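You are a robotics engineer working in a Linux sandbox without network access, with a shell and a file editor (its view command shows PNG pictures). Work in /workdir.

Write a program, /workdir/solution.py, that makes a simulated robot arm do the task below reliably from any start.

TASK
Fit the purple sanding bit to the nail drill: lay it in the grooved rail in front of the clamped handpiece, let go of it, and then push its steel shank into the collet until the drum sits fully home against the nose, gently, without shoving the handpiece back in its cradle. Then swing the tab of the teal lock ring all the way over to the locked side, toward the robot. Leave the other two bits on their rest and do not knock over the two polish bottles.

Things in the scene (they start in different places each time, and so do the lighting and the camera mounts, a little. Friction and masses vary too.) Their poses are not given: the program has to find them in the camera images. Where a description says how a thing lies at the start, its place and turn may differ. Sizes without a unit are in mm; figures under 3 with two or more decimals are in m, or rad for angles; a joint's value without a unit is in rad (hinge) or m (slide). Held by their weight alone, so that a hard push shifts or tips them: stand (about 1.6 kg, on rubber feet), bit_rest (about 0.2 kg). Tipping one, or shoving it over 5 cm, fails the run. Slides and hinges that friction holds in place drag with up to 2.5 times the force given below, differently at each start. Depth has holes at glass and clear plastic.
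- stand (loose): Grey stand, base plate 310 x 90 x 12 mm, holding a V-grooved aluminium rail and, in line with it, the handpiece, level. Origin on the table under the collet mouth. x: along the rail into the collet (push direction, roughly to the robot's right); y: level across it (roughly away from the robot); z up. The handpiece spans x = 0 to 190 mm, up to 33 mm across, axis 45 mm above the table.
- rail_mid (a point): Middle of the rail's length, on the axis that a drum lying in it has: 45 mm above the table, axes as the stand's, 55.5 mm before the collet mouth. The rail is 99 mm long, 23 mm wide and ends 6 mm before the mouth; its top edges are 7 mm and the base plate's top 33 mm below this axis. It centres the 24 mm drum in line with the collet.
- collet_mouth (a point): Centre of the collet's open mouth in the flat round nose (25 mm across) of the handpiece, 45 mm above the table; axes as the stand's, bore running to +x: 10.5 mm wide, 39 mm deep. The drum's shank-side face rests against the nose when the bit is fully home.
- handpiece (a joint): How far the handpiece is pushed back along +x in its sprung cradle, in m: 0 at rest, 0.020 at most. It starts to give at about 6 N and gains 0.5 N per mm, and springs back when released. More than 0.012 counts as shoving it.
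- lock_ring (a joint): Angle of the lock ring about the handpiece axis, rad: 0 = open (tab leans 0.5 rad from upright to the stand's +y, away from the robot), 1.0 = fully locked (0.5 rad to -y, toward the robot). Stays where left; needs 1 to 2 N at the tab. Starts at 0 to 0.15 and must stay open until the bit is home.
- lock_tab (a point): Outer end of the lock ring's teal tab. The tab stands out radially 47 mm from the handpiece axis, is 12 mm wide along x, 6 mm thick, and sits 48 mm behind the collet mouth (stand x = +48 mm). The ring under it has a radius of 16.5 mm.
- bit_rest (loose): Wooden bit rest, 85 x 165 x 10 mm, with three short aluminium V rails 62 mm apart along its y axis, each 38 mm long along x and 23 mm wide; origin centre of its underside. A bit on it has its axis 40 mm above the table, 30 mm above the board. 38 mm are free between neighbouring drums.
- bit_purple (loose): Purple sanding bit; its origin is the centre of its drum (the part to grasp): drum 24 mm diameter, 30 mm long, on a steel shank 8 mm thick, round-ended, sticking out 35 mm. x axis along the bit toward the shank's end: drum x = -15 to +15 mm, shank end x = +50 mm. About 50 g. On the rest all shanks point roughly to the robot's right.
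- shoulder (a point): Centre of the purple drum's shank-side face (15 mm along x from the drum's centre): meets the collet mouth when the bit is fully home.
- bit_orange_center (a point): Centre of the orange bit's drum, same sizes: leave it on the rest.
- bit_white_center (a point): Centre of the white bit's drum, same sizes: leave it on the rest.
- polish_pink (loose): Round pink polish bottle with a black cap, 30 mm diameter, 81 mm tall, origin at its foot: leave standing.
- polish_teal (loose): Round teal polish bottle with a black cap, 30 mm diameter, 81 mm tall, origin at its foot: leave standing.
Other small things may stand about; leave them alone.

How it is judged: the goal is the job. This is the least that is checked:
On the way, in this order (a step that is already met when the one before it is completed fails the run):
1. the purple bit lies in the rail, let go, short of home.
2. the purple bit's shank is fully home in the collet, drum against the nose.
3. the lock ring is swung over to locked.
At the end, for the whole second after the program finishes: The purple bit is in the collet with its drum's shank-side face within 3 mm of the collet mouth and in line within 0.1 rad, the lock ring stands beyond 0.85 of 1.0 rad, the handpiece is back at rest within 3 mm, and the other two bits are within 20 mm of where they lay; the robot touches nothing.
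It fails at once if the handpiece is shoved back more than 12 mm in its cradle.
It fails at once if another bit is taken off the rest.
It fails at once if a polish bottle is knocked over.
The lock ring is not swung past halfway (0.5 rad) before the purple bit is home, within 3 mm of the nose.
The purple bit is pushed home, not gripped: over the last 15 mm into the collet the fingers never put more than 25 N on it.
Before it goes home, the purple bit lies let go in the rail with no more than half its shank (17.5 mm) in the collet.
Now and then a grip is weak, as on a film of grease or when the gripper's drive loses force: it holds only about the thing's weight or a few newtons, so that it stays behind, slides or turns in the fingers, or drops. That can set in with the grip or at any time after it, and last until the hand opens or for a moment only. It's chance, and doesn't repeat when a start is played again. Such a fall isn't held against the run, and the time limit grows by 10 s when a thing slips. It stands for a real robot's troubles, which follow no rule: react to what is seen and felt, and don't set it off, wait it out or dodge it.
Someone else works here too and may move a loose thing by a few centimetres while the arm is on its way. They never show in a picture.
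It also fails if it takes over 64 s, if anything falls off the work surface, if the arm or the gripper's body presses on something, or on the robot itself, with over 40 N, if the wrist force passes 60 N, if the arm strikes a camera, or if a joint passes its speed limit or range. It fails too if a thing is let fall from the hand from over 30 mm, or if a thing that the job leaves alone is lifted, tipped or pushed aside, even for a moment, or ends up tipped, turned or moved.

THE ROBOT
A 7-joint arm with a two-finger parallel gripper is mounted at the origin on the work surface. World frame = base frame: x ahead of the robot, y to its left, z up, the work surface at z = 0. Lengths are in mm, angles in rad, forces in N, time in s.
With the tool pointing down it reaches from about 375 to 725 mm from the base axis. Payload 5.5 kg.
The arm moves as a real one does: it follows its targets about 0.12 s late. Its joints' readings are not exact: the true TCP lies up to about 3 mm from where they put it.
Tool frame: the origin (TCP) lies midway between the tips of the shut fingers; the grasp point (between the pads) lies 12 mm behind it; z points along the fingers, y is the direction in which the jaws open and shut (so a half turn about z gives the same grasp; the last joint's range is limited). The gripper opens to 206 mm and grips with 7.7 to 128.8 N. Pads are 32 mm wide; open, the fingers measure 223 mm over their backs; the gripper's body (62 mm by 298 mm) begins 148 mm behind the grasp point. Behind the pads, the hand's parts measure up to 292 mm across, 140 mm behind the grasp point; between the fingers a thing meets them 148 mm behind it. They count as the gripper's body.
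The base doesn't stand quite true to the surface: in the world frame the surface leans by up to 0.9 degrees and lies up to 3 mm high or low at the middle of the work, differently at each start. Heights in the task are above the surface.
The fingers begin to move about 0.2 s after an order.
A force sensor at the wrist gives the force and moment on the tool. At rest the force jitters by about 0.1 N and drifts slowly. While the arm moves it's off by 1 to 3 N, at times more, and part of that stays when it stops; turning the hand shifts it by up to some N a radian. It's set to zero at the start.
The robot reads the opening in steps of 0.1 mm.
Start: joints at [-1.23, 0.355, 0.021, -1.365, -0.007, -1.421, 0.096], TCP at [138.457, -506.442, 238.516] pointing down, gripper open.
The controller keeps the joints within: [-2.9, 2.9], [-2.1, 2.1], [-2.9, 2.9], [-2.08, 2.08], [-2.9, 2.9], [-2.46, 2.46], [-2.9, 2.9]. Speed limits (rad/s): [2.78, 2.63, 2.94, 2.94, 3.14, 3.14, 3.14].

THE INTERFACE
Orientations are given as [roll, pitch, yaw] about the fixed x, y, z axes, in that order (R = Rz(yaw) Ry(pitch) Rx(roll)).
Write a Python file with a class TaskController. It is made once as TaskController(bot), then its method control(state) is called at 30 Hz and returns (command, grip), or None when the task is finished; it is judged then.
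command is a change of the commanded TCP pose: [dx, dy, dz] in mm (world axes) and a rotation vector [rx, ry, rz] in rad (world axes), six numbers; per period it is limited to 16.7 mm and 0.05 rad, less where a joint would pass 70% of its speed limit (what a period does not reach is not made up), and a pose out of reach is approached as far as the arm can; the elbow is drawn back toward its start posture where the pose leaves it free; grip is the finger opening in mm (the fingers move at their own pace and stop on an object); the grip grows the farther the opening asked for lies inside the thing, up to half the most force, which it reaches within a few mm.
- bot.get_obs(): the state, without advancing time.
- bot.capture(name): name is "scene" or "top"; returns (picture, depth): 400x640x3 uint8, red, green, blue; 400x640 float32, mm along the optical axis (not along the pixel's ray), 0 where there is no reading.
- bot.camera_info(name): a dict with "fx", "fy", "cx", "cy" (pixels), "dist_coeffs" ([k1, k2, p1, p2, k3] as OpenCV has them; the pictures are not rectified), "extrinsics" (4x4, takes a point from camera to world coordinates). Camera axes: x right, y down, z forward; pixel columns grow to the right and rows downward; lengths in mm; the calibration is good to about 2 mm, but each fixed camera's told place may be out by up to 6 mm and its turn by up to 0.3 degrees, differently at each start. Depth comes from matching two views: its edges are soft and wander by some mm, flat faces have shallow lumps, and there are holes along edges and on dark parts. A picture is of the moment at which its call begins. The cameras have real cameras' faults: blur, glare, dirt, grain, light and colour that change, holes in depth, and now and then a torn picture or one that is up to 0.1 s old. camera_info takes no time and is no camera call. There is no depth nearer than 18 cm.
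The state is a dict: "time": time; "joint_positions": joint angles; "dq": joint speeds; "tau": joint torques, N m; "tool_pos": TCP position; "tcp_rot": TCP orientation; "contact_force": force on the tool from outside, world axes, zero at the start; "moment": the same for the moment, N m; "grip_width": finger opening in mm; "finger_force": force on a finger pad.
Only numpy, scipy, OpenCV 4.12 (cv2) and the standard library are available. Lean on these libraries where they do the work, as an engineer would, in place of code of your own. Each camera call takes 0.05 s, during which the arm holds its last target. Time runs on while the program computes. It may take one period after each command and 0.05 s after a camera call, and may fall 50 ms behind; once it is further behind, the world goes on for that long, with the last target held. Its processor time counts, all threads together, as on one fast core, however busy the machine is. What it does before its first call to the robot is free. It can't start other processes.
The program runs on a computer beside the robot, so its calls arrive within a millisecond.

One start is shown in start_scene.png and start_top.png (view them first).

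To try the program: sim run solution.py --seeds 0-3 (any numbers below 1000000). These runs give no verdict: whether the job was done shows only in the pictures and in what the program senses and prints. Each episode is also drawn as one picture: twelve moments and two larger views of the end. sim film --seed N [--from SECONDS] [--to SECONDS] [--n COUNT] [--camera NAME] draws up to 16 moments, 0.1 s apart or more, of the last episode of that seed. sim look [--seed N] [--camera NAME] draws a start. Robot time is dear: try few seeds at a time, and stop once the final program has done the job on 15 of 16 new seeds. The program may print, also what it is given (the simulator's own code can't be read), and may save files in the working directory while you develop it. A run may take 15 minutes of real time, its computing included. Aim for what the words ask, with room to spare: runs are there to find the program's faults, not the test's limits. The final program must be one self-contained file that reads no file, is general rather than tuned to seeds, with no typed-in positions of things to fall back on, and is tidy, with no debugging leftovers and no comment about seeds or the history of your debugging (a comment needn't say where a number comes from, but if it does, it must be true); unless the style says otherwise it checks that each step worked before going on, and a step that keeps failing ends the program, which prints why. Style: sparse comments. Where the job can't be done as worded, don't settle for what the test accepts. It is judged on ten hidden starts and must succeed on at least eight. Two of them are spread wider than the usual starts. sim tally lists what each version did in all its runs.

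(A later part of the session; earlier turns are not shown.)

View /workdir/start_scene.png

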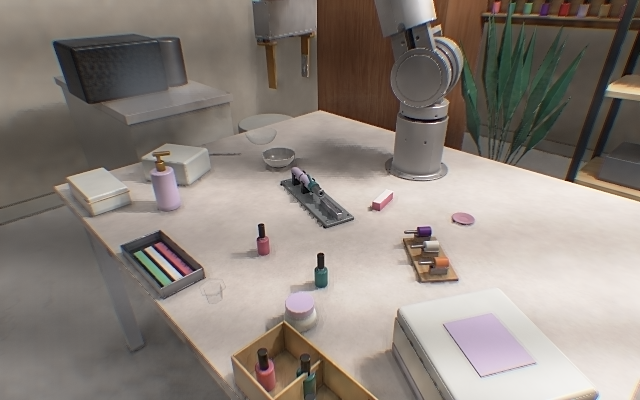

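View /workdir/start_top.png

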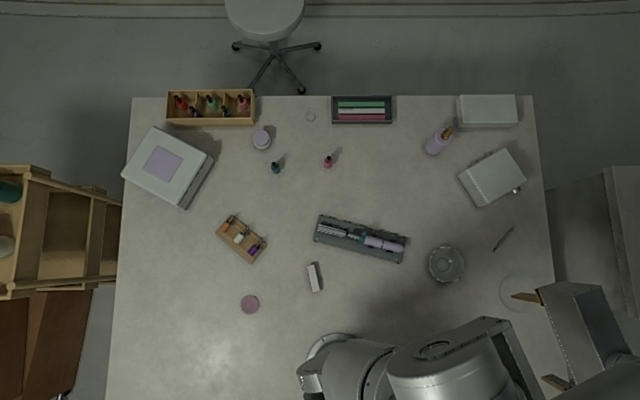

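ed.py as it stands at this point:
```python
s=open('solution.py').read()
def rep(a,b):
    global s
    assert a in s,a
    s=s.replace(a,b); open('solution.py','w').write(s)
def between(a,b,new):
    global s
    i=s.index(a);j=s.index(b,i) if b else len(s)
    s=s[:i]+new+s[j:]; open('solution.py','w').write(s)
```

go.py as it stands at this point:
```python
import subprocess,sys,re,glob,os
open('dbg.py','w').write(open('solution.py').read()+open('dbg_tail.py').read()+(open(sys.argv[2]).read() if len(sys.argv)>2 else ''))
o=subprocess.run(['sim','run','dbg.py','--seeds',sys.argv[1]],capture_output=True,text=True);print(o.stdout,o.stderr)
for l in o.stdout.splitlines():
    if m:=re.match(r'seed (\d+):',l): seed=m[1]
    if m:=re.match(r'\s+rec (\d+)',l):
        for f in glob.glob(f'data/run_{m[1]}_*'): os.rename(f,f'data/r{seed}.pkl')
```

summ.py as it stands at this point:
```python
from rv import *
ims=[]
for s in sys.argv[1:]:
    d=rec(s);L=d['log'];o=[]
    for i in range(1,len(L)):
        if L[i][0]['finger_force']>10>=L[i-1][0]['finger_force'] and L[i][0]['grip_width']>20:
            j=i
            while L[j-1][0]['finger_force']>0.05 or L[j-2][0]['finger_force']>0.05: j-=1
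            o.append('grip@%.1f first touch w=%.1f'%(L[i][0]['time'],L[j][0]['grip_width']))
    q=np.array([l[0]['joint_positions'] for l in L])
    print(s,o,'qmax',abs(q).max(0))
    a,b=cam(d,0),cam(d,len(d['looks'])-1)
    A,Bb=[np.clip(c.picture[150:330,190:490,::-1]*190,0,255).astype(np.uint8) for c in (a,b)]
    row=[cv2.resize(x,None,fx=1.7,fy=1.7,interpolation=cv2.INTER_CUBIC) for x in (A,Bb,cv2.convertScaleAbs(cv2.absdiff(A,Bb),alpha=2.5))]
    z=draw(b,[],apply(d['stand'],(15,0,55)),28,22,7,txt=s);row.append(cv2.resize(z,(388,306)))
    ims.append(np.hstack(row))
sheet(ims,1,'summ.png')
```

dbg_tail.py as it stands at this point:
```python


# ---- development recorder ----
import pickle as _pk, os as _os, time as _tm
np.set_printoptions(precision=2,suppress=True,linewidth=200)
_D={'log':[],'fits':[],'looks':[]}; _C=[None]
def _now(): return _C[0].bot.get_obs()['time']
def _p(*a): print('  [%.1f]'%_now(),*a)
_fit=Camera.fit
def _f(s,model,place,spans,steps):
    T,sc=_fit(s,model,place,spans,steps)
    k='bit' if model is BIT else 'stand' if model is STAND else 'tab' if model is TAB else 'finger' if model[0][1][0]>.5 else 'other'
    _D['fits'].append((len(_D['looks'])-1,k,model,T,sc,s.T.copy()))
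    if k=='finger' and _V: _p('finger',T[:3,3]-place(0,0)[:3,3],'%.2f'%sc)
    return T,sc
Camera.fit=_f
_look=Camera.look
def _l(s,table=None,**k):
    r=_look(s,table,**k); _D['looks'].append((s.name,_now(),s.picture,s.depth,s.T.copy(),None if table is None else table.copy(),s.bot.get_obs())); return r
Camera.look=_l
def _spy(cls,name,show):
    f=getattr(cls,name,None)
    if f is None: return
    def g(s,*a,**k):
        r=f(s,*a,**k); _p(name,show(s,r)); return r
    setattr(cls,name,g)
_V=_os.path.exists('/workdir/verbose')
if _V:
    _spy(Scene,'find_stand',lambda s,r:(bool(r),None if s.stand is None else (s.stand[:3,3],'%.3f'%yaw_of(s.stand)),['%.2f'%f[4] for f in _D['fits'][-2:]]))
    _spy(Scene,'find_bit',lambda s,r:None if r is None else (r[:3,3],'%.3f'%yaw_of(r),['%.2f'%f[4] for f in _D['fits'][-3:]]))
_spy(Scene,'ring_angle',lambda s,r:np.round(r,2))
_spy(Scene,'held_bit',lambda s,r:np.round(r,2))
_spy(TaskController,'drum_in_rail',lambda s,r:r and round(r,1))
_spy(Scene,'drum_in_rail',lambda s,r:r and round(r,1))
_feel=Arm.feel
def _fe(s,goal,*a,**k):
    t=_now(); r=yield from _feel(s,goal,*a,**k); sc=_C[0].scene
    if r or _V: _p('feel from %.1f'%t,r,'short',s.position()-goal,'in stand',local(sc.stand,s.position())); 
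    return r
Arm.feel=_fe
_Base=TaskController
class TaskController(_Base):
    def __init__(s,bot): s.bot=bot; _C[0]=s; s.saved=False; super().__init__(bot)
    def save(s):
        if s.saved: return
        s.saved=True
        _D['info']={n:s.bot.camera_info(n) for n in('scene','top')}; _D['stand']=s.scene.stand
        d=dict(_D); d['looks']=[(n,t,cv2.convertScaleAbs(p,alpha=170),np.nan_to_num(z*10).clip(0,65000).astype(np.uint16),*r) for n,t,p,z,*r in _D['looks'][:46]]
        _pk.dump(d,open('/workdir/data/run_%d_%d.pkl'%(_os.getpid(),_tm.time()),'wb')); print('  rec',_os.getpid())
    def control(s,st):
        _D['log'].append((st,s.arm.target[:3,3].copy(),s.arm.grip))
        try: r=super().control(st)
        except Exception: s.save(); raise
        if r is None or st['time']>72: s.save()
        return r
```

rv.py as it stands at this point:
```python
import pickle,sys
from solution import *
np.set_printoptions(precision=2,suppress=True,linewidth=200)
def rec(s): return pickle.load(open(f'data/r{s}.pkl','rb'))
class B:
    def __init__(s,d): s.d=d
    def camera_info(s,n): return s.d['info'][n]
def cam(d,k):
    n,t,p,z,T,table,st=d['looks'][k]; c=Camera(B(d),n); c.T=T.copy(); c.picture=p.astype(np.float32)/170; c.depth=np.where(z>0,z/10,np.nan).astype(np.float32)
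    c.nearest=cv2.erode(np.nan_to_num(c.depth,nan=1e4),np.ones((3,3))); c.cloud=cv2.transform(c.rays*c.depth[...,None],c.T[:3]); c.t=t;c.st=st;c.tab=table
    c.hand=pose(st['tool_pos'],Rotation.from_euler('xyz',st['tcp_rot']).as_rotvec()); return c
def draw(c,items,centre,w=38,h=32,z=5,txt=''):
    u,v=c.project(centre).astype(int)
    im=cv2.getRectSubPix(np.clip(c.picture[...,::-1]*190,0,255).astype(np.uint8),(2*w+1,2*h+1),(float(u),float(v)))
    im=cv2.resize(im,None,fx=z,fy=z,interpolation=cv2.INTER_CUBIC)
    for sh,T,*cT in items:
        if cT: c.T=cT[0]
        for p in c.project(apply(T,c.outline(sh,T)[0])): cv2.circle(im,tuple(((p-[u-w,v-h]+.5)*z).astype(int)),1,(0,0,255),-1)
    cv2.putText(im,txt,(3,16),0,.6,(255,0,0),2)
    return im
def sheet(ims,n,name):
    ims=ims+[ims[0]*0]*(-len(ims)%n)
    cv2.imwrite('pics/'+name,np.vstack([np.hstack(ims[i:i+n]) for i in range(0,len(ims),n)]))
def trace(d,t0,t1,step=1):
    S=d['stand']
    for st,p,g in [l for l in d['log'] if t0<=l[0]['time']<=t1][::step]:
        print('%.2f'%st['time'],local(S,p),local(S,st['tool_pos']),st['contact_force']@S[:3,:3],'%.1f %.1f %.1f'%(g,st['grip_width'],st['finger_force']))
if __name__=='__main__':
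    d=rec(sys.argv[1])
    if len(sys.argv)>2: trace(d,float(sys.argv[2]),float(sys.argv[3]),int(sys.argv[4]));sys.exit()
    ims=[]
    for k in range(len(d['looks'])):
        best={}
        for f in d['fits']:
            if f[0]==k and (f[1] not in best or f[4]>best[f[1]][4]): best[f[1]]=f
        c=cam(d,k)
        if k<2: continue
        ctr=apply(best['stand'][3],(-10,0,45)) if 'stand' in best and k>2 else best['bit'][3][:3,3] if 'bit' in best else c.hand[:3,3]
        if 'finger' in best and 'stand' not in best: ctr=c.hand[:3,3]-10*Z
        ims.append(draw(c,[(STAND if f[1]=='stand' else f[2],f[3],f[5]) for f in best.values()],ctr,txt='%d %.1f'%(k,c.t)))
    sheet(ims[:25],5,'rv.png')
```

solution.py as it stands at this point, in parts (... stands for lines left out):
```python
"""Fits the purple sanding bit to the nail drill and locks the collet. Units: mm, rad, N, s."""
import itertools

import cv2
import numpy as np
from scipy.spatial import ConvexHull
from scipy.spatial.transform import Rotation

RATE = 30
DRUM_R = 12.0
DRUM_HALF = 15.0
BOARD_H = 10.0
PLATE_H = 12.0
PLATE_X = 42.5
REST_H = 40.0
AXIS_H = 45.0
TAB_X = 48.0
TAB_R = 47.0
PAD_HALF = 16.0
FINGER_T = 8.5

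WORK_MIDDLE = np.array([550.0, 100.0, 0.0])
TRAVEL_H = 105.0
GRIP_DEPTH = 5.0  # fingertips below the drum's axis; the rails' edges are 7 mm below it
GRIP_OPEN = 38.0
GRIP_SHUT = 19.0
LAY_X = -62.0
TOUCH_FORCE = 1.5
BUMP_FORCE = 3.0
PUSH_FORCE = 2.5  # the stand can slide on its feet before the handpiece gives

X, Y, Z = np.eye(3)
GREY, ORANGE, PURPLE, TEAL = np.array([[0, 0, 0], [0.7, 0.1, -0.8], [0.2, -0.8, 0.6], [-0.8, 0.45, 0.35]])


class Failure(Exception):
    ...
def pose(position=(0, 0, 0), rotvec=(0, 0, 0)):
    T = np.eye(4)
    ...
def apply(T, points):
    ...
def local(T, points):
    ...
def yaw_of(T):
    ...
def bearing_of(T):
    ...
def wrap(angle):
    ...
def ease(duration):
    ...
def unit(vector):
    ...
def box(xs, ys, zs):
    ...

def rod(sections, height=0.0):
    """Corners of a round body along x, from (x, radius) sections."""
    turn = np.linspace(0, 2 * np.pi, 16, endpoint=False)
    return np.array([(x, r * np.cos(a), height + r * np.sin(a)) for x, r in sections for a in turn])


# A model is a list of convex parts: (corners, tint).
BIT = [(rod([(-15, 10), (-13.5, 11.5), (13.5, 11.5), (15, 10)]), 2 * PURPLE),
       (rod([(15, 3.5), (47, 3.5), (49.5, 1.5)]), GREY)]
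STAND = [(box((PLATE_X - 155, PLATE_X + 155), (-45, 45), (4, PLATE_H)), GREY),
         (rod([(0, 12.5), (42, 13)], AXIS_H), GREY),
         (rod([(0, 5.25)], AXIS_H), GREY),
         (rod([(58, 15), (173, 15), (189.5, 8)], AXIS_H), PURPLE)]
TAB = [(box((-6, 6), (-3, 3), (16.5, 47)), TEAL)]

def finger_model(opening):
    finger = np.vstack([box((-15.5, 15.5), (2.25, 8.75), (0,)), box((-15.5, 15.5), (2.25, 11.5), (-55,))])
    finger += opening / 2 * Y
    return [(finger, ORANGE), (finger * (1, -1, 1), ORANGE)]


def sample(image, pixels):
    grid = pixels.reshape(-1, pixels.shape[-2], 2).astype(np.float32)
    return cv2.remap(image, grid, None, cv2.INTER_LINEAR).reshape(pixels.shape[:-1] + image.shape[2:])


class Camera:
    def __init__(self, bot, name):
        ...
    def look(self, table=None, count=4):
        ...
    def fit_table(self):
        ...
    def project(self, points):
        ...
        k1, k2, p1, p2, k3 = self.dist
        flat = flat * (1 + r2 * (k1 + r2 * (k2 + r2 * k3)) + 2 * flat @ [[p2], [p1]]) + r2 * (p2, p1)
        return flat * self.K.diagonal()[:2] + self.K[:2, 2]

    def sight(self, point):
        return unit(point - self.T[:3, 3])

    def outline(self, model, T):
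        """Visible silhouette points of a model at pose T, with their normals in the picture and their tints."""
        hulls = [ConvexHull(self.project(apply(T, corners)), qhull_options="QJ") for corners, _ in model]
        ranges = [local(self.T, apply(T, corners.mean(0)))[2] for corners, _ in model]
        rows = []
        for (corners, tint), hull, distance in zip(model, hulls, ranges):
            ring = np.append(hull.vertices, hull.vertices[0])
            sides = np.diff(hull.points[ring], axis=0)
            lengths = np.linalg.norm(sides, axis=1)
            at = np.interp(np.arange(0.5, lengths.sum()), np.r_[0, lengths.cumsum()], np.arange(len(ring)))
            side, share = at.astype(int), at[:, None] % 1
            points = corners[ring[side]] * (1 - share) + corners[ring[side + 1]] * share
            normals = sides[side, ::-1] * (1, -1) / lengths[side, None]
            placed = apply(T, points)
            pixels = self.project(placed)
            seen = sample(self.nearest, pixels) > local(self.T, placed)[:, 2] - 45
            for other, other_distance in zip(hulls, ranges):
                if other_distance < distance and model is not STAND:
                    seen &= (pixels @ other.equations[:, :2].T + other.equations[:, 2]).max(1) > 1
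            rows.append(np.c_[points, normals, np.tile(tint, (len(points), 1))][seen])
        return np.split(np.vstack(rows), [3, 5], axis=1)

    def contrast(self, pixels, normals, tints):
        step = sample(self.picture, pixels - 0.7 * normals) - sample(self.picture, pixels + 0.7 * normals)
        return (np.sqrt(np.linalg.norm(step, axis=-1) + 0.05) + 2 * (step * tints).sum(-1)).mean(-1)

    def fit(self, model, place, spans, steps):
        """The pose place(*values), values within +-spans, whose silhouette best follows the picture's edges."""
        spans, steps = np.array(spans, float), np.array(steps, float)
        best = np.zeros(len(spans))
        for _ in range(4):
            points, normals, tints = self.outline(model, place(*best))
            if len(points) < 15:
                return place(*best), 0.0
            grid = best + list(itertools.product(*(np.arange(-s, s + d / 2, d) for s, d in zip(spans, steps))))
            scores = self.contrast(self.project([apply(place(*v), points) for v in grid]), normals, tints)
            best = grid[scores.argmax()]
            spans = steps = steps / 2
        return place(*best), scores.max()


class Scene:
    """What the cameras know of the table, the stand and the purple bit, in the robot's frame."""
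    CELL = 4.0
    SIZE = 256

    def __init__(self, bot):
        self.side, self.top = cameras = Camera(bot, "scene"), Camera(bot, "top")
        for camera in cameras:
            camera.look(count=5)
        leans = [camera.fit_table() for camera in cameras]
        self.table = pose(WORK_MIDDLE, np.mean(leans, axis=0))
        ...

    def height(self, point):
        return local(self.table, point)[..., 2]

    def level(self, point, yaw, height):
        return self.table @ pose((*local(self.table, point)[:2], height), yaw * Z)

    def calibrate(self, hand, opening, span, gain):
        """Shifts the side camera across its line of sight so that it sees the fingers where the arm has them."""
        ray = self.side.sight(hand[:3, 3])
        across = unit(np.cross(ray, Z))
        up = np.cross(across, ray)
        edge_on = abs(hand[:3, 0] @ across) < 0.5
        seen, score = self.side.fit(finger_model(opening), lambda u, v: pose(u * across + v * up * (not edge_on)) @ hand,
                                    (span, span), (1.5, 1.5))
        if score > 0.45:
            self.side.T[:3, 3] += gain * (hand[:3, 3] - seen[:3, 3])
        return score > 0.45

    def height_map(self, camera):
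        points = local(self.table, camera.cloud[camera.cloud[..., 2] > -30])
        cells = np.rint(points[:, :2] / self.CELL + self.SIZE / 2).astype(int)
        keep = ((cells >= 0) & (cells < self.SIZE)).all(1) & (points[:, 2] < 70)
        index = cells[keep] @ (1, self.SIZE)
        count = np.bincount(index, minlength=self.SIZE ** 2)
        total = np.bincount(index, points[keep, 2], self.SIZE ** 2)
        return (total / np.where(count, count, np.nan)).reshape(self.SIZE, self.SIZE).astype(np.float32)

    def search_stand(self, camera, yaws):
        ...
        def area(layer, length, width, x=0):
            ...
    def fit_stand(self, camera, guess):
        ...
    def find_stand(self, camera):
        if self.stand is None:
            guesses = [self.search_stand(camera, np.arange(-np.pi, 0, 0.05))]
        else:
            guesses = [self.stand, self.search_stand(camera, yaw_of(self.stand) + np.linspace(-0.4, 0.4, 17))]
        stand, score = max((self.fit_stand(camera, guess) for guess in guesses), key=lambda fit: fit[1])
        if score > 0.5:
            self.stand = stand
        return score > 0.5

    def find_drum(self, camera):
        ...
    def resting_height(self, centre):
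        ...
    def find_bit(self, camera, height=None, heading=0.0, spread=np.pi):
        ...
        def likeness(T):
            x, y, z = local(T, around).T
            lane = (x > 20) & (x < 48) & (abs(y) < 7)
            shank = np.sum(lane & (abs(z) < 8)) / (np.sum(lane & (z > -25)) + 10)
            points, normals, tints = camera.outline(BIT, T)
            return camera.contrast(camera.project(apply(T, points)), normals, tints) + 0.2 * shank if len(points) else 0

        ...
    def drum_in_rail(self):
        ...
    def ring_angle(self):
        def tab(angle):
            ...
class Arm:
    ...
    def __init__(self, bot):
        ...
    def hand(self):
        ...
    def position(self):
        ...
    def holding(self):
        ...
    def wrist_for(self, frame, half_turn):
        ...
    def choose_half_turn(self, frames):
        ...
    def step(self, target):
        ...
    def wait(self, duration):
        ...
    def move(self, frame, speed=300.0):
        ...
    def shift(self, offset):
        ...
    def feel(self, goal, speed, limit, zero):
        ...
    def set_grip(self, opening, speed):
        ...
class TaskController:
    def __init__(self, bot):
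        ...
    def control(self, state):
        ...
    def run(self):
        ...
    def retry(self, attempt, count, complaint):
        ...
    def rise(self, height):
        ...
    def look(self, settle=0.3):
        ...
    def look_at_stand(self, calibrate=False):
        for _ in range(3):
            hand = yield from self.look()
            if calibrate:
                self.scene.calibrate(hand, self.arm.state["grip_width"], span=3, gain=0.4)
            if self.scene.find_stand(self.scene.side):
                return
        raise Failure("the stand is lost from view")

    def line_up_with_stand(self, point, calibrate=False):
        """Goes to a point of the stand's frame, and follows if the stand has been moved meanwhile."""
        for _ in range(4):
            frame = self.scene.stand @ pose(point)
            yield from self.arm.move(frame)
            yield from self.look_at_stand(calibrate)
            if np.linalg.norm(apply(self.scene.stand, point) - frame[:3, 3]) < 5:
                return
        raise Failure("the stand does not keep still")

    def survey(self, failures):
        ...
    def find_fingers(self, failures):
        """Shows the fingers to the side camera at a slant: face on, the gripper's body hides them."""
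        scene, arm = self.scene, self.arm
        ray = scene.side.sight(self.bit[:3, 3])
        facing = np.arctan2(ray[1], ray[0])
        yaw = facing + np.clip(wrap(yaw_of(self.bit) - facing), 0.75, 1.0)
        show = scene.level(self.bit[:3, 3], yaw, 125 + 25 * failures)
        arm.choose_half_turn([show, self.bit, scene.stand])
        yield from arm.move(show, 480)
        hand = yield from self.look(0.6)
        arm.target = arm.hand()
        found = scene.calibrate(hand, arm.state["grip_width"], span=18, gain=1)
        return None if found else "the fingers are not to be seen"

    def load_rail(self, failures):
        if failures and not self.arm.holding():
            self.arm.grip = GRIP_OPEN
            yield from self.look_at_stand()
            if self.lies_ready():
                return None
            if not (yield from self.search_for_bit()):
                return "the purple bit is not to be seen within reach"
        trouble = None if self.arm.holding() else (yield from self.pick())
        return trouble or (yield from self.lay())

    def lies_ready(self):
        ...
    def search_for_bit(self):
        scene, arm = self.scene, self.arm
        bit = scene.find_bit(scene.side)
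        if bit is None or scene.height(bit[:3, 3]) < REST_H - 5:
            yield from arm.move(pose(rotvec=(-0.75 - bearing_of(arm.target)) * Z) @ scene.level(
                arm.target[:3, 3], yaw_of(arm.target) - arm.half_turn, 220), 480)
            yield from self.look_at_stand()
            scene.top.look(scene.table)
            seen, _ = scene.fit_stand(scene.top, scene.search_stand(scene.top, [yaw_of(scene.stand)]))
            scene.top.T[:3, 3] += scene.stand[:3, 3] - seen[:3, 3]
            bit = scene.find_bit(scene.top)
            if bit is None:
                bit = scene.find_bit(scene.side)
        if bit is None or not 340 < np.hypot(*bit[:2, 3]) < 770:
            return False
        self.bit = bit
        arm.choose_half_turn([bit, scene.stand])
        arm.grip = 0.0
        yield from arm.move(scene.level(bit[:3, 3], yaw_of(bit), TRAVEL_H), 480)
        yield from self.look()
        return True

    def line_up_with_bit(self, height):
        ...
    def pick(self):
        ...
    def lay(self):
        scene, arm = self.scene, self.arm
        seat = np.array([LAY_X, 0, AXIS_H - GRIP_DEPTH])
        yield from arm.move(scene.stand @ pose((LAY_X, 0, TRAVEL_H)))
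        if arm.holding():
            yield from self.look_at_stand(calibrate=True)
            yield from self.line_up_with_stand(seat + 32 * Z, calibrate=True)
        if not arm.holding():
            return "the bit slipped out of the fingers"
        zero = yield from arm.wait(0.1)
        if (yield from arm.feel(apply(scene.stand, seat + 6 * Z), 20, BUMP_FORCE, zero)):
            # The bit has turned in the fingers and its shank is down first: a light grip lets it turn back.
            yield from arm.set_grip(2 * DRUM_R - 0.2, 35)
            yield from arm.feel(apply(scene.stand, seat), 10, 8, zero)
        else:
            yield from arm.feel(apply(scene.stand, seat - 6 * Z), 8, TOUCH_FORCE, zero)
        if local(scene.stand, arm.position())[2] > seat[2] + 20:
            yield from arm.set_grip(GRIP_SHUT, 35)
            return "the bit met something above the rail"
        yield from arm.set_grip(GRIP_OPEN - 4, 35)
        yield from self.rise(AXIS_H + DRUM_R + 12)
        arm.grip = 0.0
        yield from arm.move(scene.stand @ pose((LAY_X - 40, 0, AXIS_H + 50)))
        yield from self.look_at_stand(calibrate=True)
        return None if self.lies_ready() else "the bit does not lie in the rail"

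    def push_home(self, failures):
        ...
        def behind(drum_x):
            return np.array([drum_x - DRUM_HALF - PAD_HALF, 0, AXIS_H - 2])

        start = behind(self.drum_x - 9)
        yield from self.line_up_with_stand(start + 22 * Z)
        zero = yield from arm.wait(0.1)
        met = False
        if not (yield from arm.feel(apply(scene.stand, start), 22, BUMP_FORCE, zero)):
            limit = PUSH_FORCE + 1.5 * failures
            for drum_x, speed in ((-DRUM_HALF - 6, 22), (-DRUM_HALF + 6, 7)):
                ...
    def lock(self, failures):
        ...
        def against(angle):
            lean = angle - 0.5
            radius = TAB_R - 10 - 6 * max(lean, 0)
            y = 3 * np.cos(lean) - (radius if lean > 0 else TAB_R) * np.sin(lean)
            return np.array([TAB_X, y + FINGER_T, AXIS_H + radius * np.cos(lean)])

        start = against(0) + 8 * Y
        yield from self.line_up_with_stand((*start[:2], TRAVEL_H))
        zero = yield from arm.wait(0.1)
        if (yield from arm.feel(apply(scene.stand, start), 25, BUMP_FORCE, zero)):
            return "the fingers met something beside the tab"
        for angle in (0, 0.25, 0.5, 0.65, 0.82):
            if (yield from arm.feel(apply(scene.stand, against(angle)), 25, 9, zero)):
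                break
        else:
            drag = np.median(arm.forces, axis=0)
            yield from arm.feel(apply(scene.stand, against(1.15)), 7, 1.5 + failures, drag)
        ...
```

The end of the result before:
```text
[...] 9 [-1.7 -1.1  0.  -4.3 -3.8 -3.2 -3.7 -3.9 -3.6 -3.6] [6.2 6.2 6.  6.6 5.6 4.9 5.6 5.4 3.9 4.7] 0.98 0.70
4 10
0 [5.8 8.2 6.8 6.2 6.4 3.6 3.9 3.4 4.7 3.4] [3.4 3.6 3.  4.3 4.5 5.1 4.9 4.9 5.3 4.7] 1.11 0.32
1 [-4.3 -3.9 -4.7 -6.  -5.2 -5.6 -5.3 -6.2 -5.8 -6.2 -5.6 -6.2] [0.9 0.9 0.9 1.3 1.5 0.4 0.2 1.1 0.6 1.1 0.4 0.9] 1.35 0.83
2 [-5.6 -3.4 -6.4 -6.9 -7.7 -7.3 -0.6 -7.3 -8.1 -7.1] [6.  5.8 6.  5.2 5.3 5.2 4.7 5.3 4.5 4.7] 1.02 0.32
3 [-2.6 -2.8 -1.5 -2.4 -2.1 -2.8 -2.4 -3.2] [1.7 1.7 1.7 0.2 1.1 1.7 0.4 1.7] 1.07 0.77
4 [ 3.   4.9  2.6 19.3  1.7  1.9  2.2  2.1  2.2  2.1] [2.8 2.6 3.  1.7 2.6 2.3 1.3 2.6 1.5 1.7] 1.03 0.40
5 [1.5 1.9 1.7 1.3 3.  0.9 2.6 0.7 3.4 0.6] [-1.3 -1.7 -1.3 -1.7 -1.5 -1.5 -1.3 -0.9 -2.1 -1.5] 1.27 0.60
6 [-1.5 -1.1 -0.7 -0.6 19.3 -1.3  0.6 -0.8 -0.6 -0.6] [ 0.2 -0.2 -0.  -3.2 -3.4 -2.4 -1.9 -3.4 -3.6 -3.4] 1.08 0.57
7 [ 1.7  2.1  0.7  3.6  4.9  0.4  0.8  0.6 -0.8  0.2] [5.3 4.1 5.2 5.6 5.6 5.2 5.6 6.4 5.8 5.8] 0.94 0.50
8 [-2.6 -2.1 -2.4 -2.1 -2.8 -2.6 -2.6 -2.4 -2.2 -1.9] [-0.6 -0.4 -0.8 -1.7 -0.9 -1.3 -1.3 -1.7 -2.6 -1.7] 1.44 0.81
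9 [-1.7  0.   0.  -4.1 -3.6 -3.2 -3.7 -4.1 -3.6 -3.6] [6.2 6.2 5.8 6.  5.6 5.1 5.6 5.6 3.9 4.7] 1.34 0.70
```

```bash
cd /workdir; python3 - <<'E'
from ed import *
rep("import itertools\n","import itertools\nfrom typing import NamedTuple\n")
between("# A model is","def sample",'''class Part(NamedTuple):
    """A convex piece of a model."""
    corners: np.ndarray
    tint: np.ndarray = GREY
    hides: bool = False
    low_edge_weight: float = 1.0


DRUM = [Part(rod([(-15, 10), (-13.5, 11.5), (13.5, 11.5), (15, 10)]), 2 * PURPLE, hides=True)]
BIT = DRUM + [Part(rod([(15, 3.5), (47, 3.5), (49.5, 1.5)]))]
STAND = [Part(box((PLATE_X - 155, PLATE_X + 155), (-45, 45), (4, PLATE_H))),
         Part(rod([(0, 12.5), (42, 13)], AXIS_H)),
         Part(rod([(0, 5.25)], AXIS_H)),
         Part(rod([(58, 15), (173, 15), (189.5, 8)], AXIS_H), PURPLE)]
TAB = [Part(box((-6, 6), (-3, 3), (16.5, TAB_R)), TEAL)]


def finger_model(opening):
    finger = np.vstack([box((-15.5, 15.5), (2.25, 8.75), (0,)), box((-15.5, 15.5), (2.25, 11.5), (-55,))])
    finger += opening / 2 * Y
    # Only the short edge at the tip keeps the fit from sliding along the finger.
    return [Part(finger * (1, side, 1), 2.5 * ORANGE, hides=True, low_edge_weight=8) for side in (1, -1)]


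''')
between("    def outline","class Scene",'''    def outline(self, model, T):
        """Visible silhouette points of a model at pose T, with their normals in the picture, tints and weights."""
        hulls = [ConvexHull(self.project(apply(T, part.corners)), qhull_options="QJ") for part in model]
        ranges = [local(self.T, apply(T, part.corners.mean(0)))[2] for part in model]
        rows = []
        for part, hull, distance in zip(model, hulls, ranges):
            ring = np.append(hull.vertices, hull.vertices[0])
            sides = np.diff(hull.points[ring], axis=0)
            lengths = np.linalg.norm(sides, axis=1)
            at = np.interp(np.arange(0.5, lengths.sum()), np.r_[0, lengths.cumsum()], np.arange(len(ring)))
            side, share = at.astype(int), at[:, None] % 1
            points = part.corners[ring[side]] * (1 - share) + part.corners[ring[side + 1]] * share
            normals = sides[side, ::-1] * (1, -1) / lengths[side, None]
            weights = np.where(normals[:, 1] > 0.45, part.low_edge_weight, 1)
            placed = apply(T, points)
            pixels = self.project(placed)
            seen = sample(self.nearest, pixels) > local(self.T, placed)[:, 2] - 45
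            for other, other_hull, other_distance in zip(model, hulls, ranges):
                if other.hides and other_distance < distance:
                    seen &= (pixels @ other_hull.equations[:, :2].T + other_hull.equations[:, 2]).max(1) > 1
            rows.append(np.c_[points, normals, np.tile(part.tint, (len(points), 1)), weights][seen])
        return np.split(np.vstack(rows), [3, 5, 8], axis=1)

    def contrast(self, outline, poses):
        """How well the outline follows the picture's edges at each of the poses."""
        points, normals, tints, weights = outline
        if len(points) < 15:
            return np.zeros(len(poses))
        pixels = self.project([apply(T, points) for T in poses])
        step = sample(self.picture, pixels - 0.7 * normals) - sample(self.picture, pixels + 0.7 * normals)
        strength = np.sqrt(np.linalg.norm(step, axis=-1) + 0.05) + 2 * (step * tints).sum(-1)
        return np.average(strength, axis=1, weights=weights[:, 0])

    def fit(self, model, place, spans, steps):
        """The best pose place(*values), values within about +-spans, and its contrast; the grid is refined in turn."""
        spans, steps = np.array(spans, float), np.array(steps, float)
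        best = np.zeros(len(spans))
        for _ in range(4):
            grid = best + list(itertools.product(*(np.arange(-s, s + d / 2, d) for s, d in zip(spans, steps))))
            scores = self.contrast(self.outline(model, place(*best)), [place(*values) for values in grid])
            if scores.any():
                best = grid[scores.argmax()]
            spans = steps = steps / 2
        return place(*best), scores.max()


''')
between("    def calibrate","    def height_map",'''    def showing(self, point, yaw, height):
        """A frame for the hand, its yaw near the given one, in which the side camera sees the fingertips well."""
        ray = self.side.sight(point)
        facing = np.arctan2(ray[1], ray[0])
        return self.level(point, facing + np.clip(wrap(yaw - facing), 0.8, 1.0), height)

    def calibrate(self, hand, opening, span):
        """Shifts the side camera across its line of sight so that it sees the fingers where the arm has them."""
        ray = self.side.sight(hand[:3, 3])
        across = unit(np.cross(ray, Z))
        up = np.cross(across, ray)
        seen, score = self.side.fit(finger_model(opening), lambda u, v: pose(u * across + v * up) @ hand,
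                                    (span, span), (1.5, 1.5))
        if score > MIN_CONTRAST:
            self.side.T[:3, 3] += hand[:3, 3] - seen[:3, 3]
        return score > MIN_CONTRAST

''')
rep("score > 0.5:","score > MIN_CONTRAST:");rep("return score > 0.5","return score > MIN_CONTRAST")
rep("TOUCH_FORCE = 1.5\n","MIN_CONTRAST = 0.48\nTOUCH_FORCE = 1.5\n")
rep('''            points, normals, tints = camera.outline(BIT, T)
            return camera.contrast(camera.project(apply(T, points)), normals, tints) + 0.2 * shank if len(points) else 0
''','''            return camera.contrast(camera.outline(BIT, T), [T])[0] + 0.2 * shank
''')
rep("BIT[:1]","DRUM")
rep("GRIP_DEPTH = 5.0","GRIP_DEPTH = 5.5")
rep("span=3, gain=0.4","span=6");rep("span=18, gain=1","span=18")
rep("line_up_with_stand(self, point, calibrate=False)","line_up_with_stand(self, point)");rep("self.look_at_stand(calibrate)","self.look_at_stand()")
rep("seat + 32 * Z, calibrate=True","seat + 32 * Z")
rep('''AXIS_H + 50)))
        yield from self.look_at_stand(calibrate=True)''','''AXIS_H + 50)))
        yield from self.look_at_stand()''')
between('''        """Shows the fingers''',"        arm.choose_half_turn([show",'''        scene, arm = self.scene, self.arm
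        show = scene.showing(self.bit[:3, 3], yaw_of(self.bit), 125 + 25 * failures)
''')
rep("arm.move(scene.stand @ pose((LAY_X, 0, TRAVEL_H)))","arm.move(scene.showing(apply(scene.stand, seat), yaw_of(scene.stand), TRAVEL_H))")
rep("(-DRUM_HALF + 6, 7)","(-DRUM_HALF + 8, 7)");rep("against(1.15)","against(1.2)")
E
sed -i "s/'finger' if model\[0\]\[1\]\[0\]>.5/'finger' if model[0][1][0]>1/; s/k,model,T,sc,s.T.copy()/k,[tuple(p) for p in model],T,sc,s.T.copy()/" dbg_tail.py
sed -i 's/        if cT: c.T=cT\[0\]/        sh=[Part(*p) for p in sh]\n        if cT: c.T=cT[0]/' rv.py
cat > inj.py <<'E'
_B2=TaskController
class TaskController(_B2):
    t0=None
    def control(s,st):
        r=super().control(st)
        if s.t0 is None and st['finger_force']>50:
            s.t0=st['time']+float(open('/workdir/delay').read()); print('  inject at',s.t0)
        if r is not None and s.t0 is not None and s.t0<st['time']<s.t0+.4: return r[0],25.0
        return r
E
touch verbose; for a in "10 0.2" "11 0.8" "12 1.5" "13 2.1"; do set -- $a; echo $2 > delay; python3 go.py $1 inj.py | grep -v "False short\|find_stand"; done; python3 summ.py 10 11 12 13
```

View /workdir/pics/summ.png

```text
seed 10: ran (44.36 s, 1.06 s of it while the program computed)
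  peaks (forces smoothed over 0.04 s; joint_speed as a share of its limit): {'wrist_N': 23.96, 'joint_speed': 0.32}
  printed:
      [0.9] find_bit (array([471.  , 193.45,  41.57]), '-1.374', ['0.90', '0.90', '0.90'])
      [4.7] finger [-1.57  4.23 -2.26] 1.42
      [4.7] find_bit (array([469.38, 190.92,  41.57]), '-1.349', ['0.97', '1.00', '1.00'])
      [5.8] find_bit (array([469.55, 190.93,  41.56]), '-1.352', ['1.01', '1.02', '1.02'])
      [7.3] feel from 5.9 True short [ 0.08 -0.08 13.26] in stand [-160.34 -160.88   53.26]
      [8.0] find_bit (array([471.25, 192.56,  42.97]), '-1.349', ['0.99', '1.00', '1.00'])
      inject at 10.3667
    12.2 s: the bit slipped out of the fingers.
      [12.8] drum_in_rail None
      [12.8] find_bit (array([470.36, 193.16,  42.99]), '-1.337', ['0.98', '1.00', '1.01'])
      [14.5] find_bit (array([470.65, 193.35,  42.99]), '-1.342', ['1.02', '1.02', '1.02'])
      [15.5] find_bit (array([471.37, 193.99,  42.99]), '-1.367', ['1.01', '1.01', '1.01'])
      [17.1] feel from 15.6 True short [-0.32 -0.39 11.85] in stand [-160.22 -165.63   51.85]
      [17.8] find_bit (array([470.92, 193.02,  43.05]), '-1.354', ['0.99', '1.00', '1.00'])
      [22.5] finger [ 0.02 -0.27  0.32] 0.89
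      [25.8] feel from 25.2 True short [-0.19  0.01  8.33] in stand [-62.02  -0.28  41.83]
      [28.1] drum_in_rail -62.9
      [33.8] feel from 32.6 True short [1.54 7.1  0.16] in stand [-45.27  -0.06  43.11]
      [35.2] drum_in_rail -15.8
      [40.9] feel from 39.7 True short [ 4.66 -1.05  3.73] in stand [47.98 -5.6  73.87]
      [42.9] ring_angle 1.0
      [42.9] drum_in_rail -15.9
    Done: the bit is home and the ring is locked.
      rec 17196
seed 10 drawn, picture: /workdir/pics/film_24_10.png
1 run
 
seed 11: ran (60.5 s, 1.77 s of it while the program computed)
  peaks (forces smoothed over 0.04 s; joint_speed as a share of its limit): {'wrist_N': 36.94, 'joint_speed': 0.27}
  printed:
      [0.8] find_bit None
    0.5 s: the purple bit is not to be seen.
      [1.2] find_bit (array([647.38, 235.5 ,  39.46]), '-1.714', ['0.71', '0.75', '0.82'])
      [5.9] finger [-1.06  0.25  0.75] 1.68
      [5.9] find_bit (array([649.17, 235.99,  39.46]), '-1.712', ['0.94', '0.77', '0.99'])
      [7.1] find_bit (array([650.85, 236.25,  39.46]), '-1.749', ['0.75', '0.91', '0.91'])
      [9.0] feel from 7.2 True short [-0.86  0.05  9.67] in stand [-290.52   -9.42   49.67]
      [9.6] find_bit (array([648.15, 232.99,  37.3 ]), '-1.754', ['0.81', '0.70', '0.85'])
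      inject at 12.625
    14.0 s: the bit slipped out of the fingers.
      [14.5] drum_in_rail None
      [14.6] find_bit (array([598.95,  74.68,  10.07]), '3.059', ['0.70', '0.74', '0.70'])
      [17.3] find_bit (array([601.  ,  72.2 ,  10.09]), '-0.889', ['0.61', '0.64', '0.63'])
      [19.7] find_bit (array([593.69,  72.42,  10.07]), '-0.712', ['0.55', '0.58', '0.56'])
      [20.9] find_bit (array([595.11,  72.33,  10.08]), '-0.887', ['0.56', '0.56', '0.56'])
      [22.6] feel from 21.0 True short [-0.73  0.19 11.6 ] in stand [-119.88  -17.92   23.6 ]
      [23.2] find_bit (array([593.27,  71.42,   9.78]), '-0.817', ['0.57', '0.57', '0.55'])
      [24.7] feel from 23.6 True short [2.02 1.19 5.37] in stand [-120.26  -17.1    11.57]
    24.7 s: the fingers met something beside the drum.
      [26.1] drum_in_rail None
      [26.1] find_bit (array([590.29,  67.52,  10.09]), '2.463', ['0.88', '0.79', '0.88'])
      [28.9] find_bit (array([589.32,  64.38,  10.11]), '-1.079', ['0.71', '0.75', '0.70'])
      [31.3] find_bit (array([589.8 ,  66.55,  10.1 ]), '-0.857', ['0.67', '0.69', '0.68'])
      [32.5] find_bit (array([590.05,  66.73,  10.1 ]), '-0.894', ['0.64', '0.67', '0.66'])
      [34.2] feel from 32.6 True short [-0.18  0.1  11.52] in stand [-131.58   -8.97   23.52]
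      [34.9] find_bit (array([589.87,  66.83,   9.77]), '-0.802', ['0.62', '0.65', '0.67'])
      [35.3] feel from 35.2 True short [ 0.34  2.54 25.17] in stand [-134.06   -9.2    31.36]
    35.3 s: the fingers met something beside the drum.
      [36.6] drum_in_rail None
      [36.6] find_bit (array([590.4 ,  66.38,  10.1 ]), '2.663', ['0.88', '0.88', '0.81'])
      [39.4] find_bit (array([592.71,  67.84,  10.1 ]), '2.416', ['0.75', '0.75', '0.75'])
      [41.8] find_bit (array([591.23,  67.95,  10.09]), '2.476', ['0.87', '0.81', '0.87'])
      [43.0] find_bit (array([591.57,  68.25,  10.09]), '2.491', ['0.87', '0.87', '0.87'])
      [44.7] feel from 43.1 True short [-0.32  0.02 11.46] in stand [-136.92   -5.41   23.46]
      [45.4] find_bit (array([592.14,  68.42,   9.74]), '2.503', ['0.86', '0.86', '0.86'])
      [46.7] feel from 45.8 True short [-0.07  0.09  5.57] in stand [-137.37   -4.68   11.72]
    46.7 s: the fingers met something beside the drum.
      [48.1] drum_in_rail None
      [48.2] find_bit (array([591.72,  68.32,  10.09]), '2.456', ['0.88', '0.82', '0.88'])
      [51.0] find_bit (array([594.32,  67.99,  10.1 ]), '2.411', ['0.72', '0.74', '0.74'])
      [53.4] find_bit (array([590.96,  66.56,  10.1 ]), '2.646', ['0.88', '0.87', '0.81'])
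      [54.5] find_bit (array([592.07,  68.52,  10.09]), '2.473', ['0.75', '0.84', '0.83'])
      [56.2] feel from 54.6 True short [-0.57 -0.82 11.32] in stand [-137.07   -4.33   23.32]
      [56.9] find_bit (array([592.66,  67.65,   9.54]), '2.461', ['0.83', '0.83', '0.83'])
      [58.2] feel from 57.3 True short [0.05 0.37 5.65] in stand [-137.69   -3.26   11.6 ]
    58.2 s: the fingers met something beside the drum.
    Stopped: the bit could not be laid in the rail.
      rec 21167
seed 11 drawn, picture: /workdir/pics/film_25_11.png
1 run
 
seed 12: ran (49.55 s, 1.45 s of it while the program computed)
  peaks (forces smoothed over 0.04 s; joint_speed as a share of its limit): {'wrist_N': 14.66, 'joint_speed': 0.32}
  printed:
      [0.9] find_bit (array([569.42, 288.98,  39.04]), '-1.659', ['0.72', '0.75', '0.75'])
      [5.5] finger [ 0.23  3.22 -2.86] 0.84
      [5.6] find_bit (array([567.87, 281.64,  39.07]), '-1.627', ['0.89', '0.89', '0.89'])
      [6.8] find_bit (array([568.29, 282.03,  39.07]), '-1.637', ['0.77', '0.80', '0.80'])
      [8.3] feel from 6.9 True short [-0.2   0.08 12.72] in stand [-326.53  -99.33   52.72]
      [9.0] find_bit (array([568.22, 280.94,  39.94]), '-1.634', ['0.76', '0.79', '0.71'])
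      inject at 12.6583
    13.6 s: the bit slipped out of the fingers.
      [14.2] drum_in_rail None
      [14.2] find_bit (array([626.42,  86.44,  13.92]), '-1.427', ['0.88', '0.88', '0.88'])
      [16.9] find_bit (array([655.53,  91.47,  14.25]), '-1.487', ['0.97', '0.97', '0.97'])
      [19.4] find_bit (array([653.53,  92.1 ,  14.22]), '-1.504', ['0.88', '0.88', '0.88'])
      [20.6] find_bit (array([654.02,  92.02,  14.23]), '-1.502', ['0.74', '0.83', '0.84'])
      [22.3] feel from 20.8 True short [-0.26  0.23 11.69] in stand [-162.14   17.41   23.69]
      [23.0] find_bit (array([650.07,  92.32,  14.06]), '-1.534', ['0.84', '0.84', '0.84'])
      [27.5] finger [-0.06 -0.08  0.16] 0.89
      [30.9] feel from 30.1 True short [-0.72  0.14  6.83] in stand [-61.97  -0.64  40.34]
      [33.2] drum_in_rail -66.8
      [38.9] feel from 37.9 True short [ 1.35  7.79 -0.06] in stand [-45.91  -0.19  42.97]
      [40.4] drum_in_rail -10.1
      [46.0] feel from 44.9 True short [ 4.71 -0.9   3.88] in stand [47.99 -5.48 73.9 ]
      [48.2] ring_angle 0.95
      [48.2] drum_in_rail -10.6
    Done: the bit is home and the ring is locked.
      rec 27877
seed 12 drawn, picture: /workdir/pics/film_26_12.png
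1 run
 
seed 13: ran (60.73 s, 2.1 s of it while the program computed)
  peaks (forces smoothed over 0.04 s; joint_speed as a share of its limit): {'wrist_N': 53.57, 'joint_speed': 0.34}; upsets: ['stand was moved 32 mm at 2.8 s']
  printed:
      [1.0] find_bit (array([428.5 , 296.36,  41.66]), '-1.487', ['0.83', '0.83', '0.83'])
      [5.2] finger [-2.87  4.2   0.8 ] 1.19
      [5.3] find_bit (array([425.37, 287.54,  41.65]), '-1.489', ['0.75', '0.75', '0.76'])
      [6.5] find_bit (array([425.15, 287.33,  41.65]), '-1.509', ['0.70', '0.81', '0.81'])
      [8.1] feel from 6.6 True short [ 0.17  0.08 12.12] in stand [-256.87 -131.21   52.12]
      [8.8] find_bit (array([425.02, 288.18,  41.97]), '-1.497', ['0.71', '0.82', '0.83'])
      inject at 13.049999999999999
      [13.6] finger [-0.26  0.27  0.  ] 1.03
    14.8 s: the bit slipped out of the fingers.
      [16.0] drum_in_rail None
      [16.0] find_bit (array([552.45, -64.18,  11.62]), '1.628', ['0.79', '0.79', '0.79'])
      [18.6] find_bit (array([553.43, -63.63,  11.62]), '1.546', ['0.73', '0.78', '0.78'])
      [20.7] find_bit (array([552.52, -64.24,  11.62]), '1.626', ['0.79', '0.81', '0.81'])
      [21.9] find_bit (array([552.58, -63.99,  11.62]), '1.763', ['0.80', '0.81', '0.83'])
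      [23.6] feel from 22.0 True short [ 0.94 -0.25 11.82] in stand [39.02 60.52 23.83]
      [24.3] find_bit (array([553.28, -63.83,  11.59]), '1.771', ['0.80', '0.82', '0.82'])
      [25.7] feel from 24.7 True short [-0.08 -1.1   5.7 ] in stand [39.77 60.34 12.17]
    25.7 s: the fingers met something beside the drum.
      [27.1] drum_in_rail None
      [27.1] find_bit (array([552.47, -63.92,  11.62]), '1.621', ['0.81', '0.81', '0.82'])
      [29.6] find_bit (array([555.01, -64.67,  11.6 ]), '1.593', ['0.72', '0.75', '0.75'])
      [31.7] find_bit (array([552.48, -64.08,  11.62]), '1.621', ['0.78', '0.82', '0.82'])
      [32.9] find_bit (array([553.26, -64.37,  11.61]), '1.758', ['0.80', '0.83', '0.83'])
      [34.6] feel from 33.0 True short [ 0.12  0.04 11.84] in stand [39.12 60.39 23.84]
      [35.3] find_bit (array([553.04, -64.38,  11.7 ]), '1.733', ['0.80', '0.81', '0.83'])
      [36.6] feel from 35.6 True short [-0.22 -2.49  5.61] in stand [41.74 60.24 12.21]
    36.6 s: the fingers met something beside the drum.
      [38.0] drum_in_rail None
      [38.1] find_bit (array([552.08, -65.06,  11.62]), '1.723', ['0.83', '0.80', '0.83'])
      [40.6] find_bit (array([553.42, -64.3 ,  11.61]), '1.548', ['0.71', '0.76', '0.75'])
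      [42.7] find_bit (array([551.96, -64.33,  11.62]), '1.593', ['0.80', '0.84', '0.84'])
      [43.9] find_bit (array([552.8 , -64.3 ,  11.62]), '1.731', ['0.81', '0.84', '0.84'])
      [45.6] feel from 44.0 True short [ 0.13 -0.17 11.7 ] in stand [39.32 59.96 23.7 ]
      [46.2] find_bit (array([552.93, -64.43,  11.48]), '1.738', ['0.80', '0.82', '0.82'])
      [47.6] feel from 46.6 True short [-0.17 -1.99  5.94] in stand [41.3  60.12 12.31]
    47.6 s: the fingers met something beside the drum.
      [49.0] drum_in_rail None
      [49.0] find_bit (array([552.43, -64.44,  11.62]), '1.626', ['0.82', '0.82', '0.82'])
      [51.5] find_bit (array([554.79, -65.54,  11.6 ]), '1.528', ['0.75', '0.75', '0.75'])
      [53.6] find_bit (array([552.11, -64.39,  11.62]), '1.593', ['0.80', '0.82', '0.82'])
      [54.8] find_bit (array([552.65, -64.58,  11.62]), '1.731', ['0.81', '0.82', '0.82'])
      [56.4] feel from 54.9 True short [-0.03 -0.02 11.76] in stand [39.5  59.68 23.76]
      [57.1] find_bit (array([552.14, -64.5 ,  11.57]), '1.791', ['0.79', '0.81', '0.81'])
      [58.5] feel from 57.5 True short [ 0.   -0.7   5.74] in stand [40.17 59.33 12.18]
    58.5 s: the fingers met something beside the drum.
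    Stopped: the bit could not be laid in the rail.
      rec 32326
seed 13 drawn, picture: /workdir/pics/film_27_13.png
1 run
 
10 ['grip@10.1 first touch w=25.7', 'grip@20.0 first touch w=23.7'] qmax [1.23 0.71 0.2  1.74 0.06 1.42 2.05]
11 ['grip@11.8 first touch w=23.7', 'grip@24.6 first touch w=3.4', 'grip@46.7 first touch w=37.9', 'grip@58.2 first touch w=38.1'] qmax [1.23 0.83 0.25 1.52 0.16 1.46 2.23]
12 ['grip@11.1 first touch w=25.7', 'grip@25.1 first touch w=24.5'] qmax [1.23 0.78 0.19 1.43 0.13 1.47 2.29]
13 ['grip@10.9 first touch w=25.7', 'grip@25.6 first touch w=38.1', 'grip@36.6 first touch w=38.1', 'grip@47.6 first touch w=38.1', 'grip@58.4 first touch w=38.1'] qmax [1.23 0.62 0.25 1.72 0.1  1.43 2.39]
```

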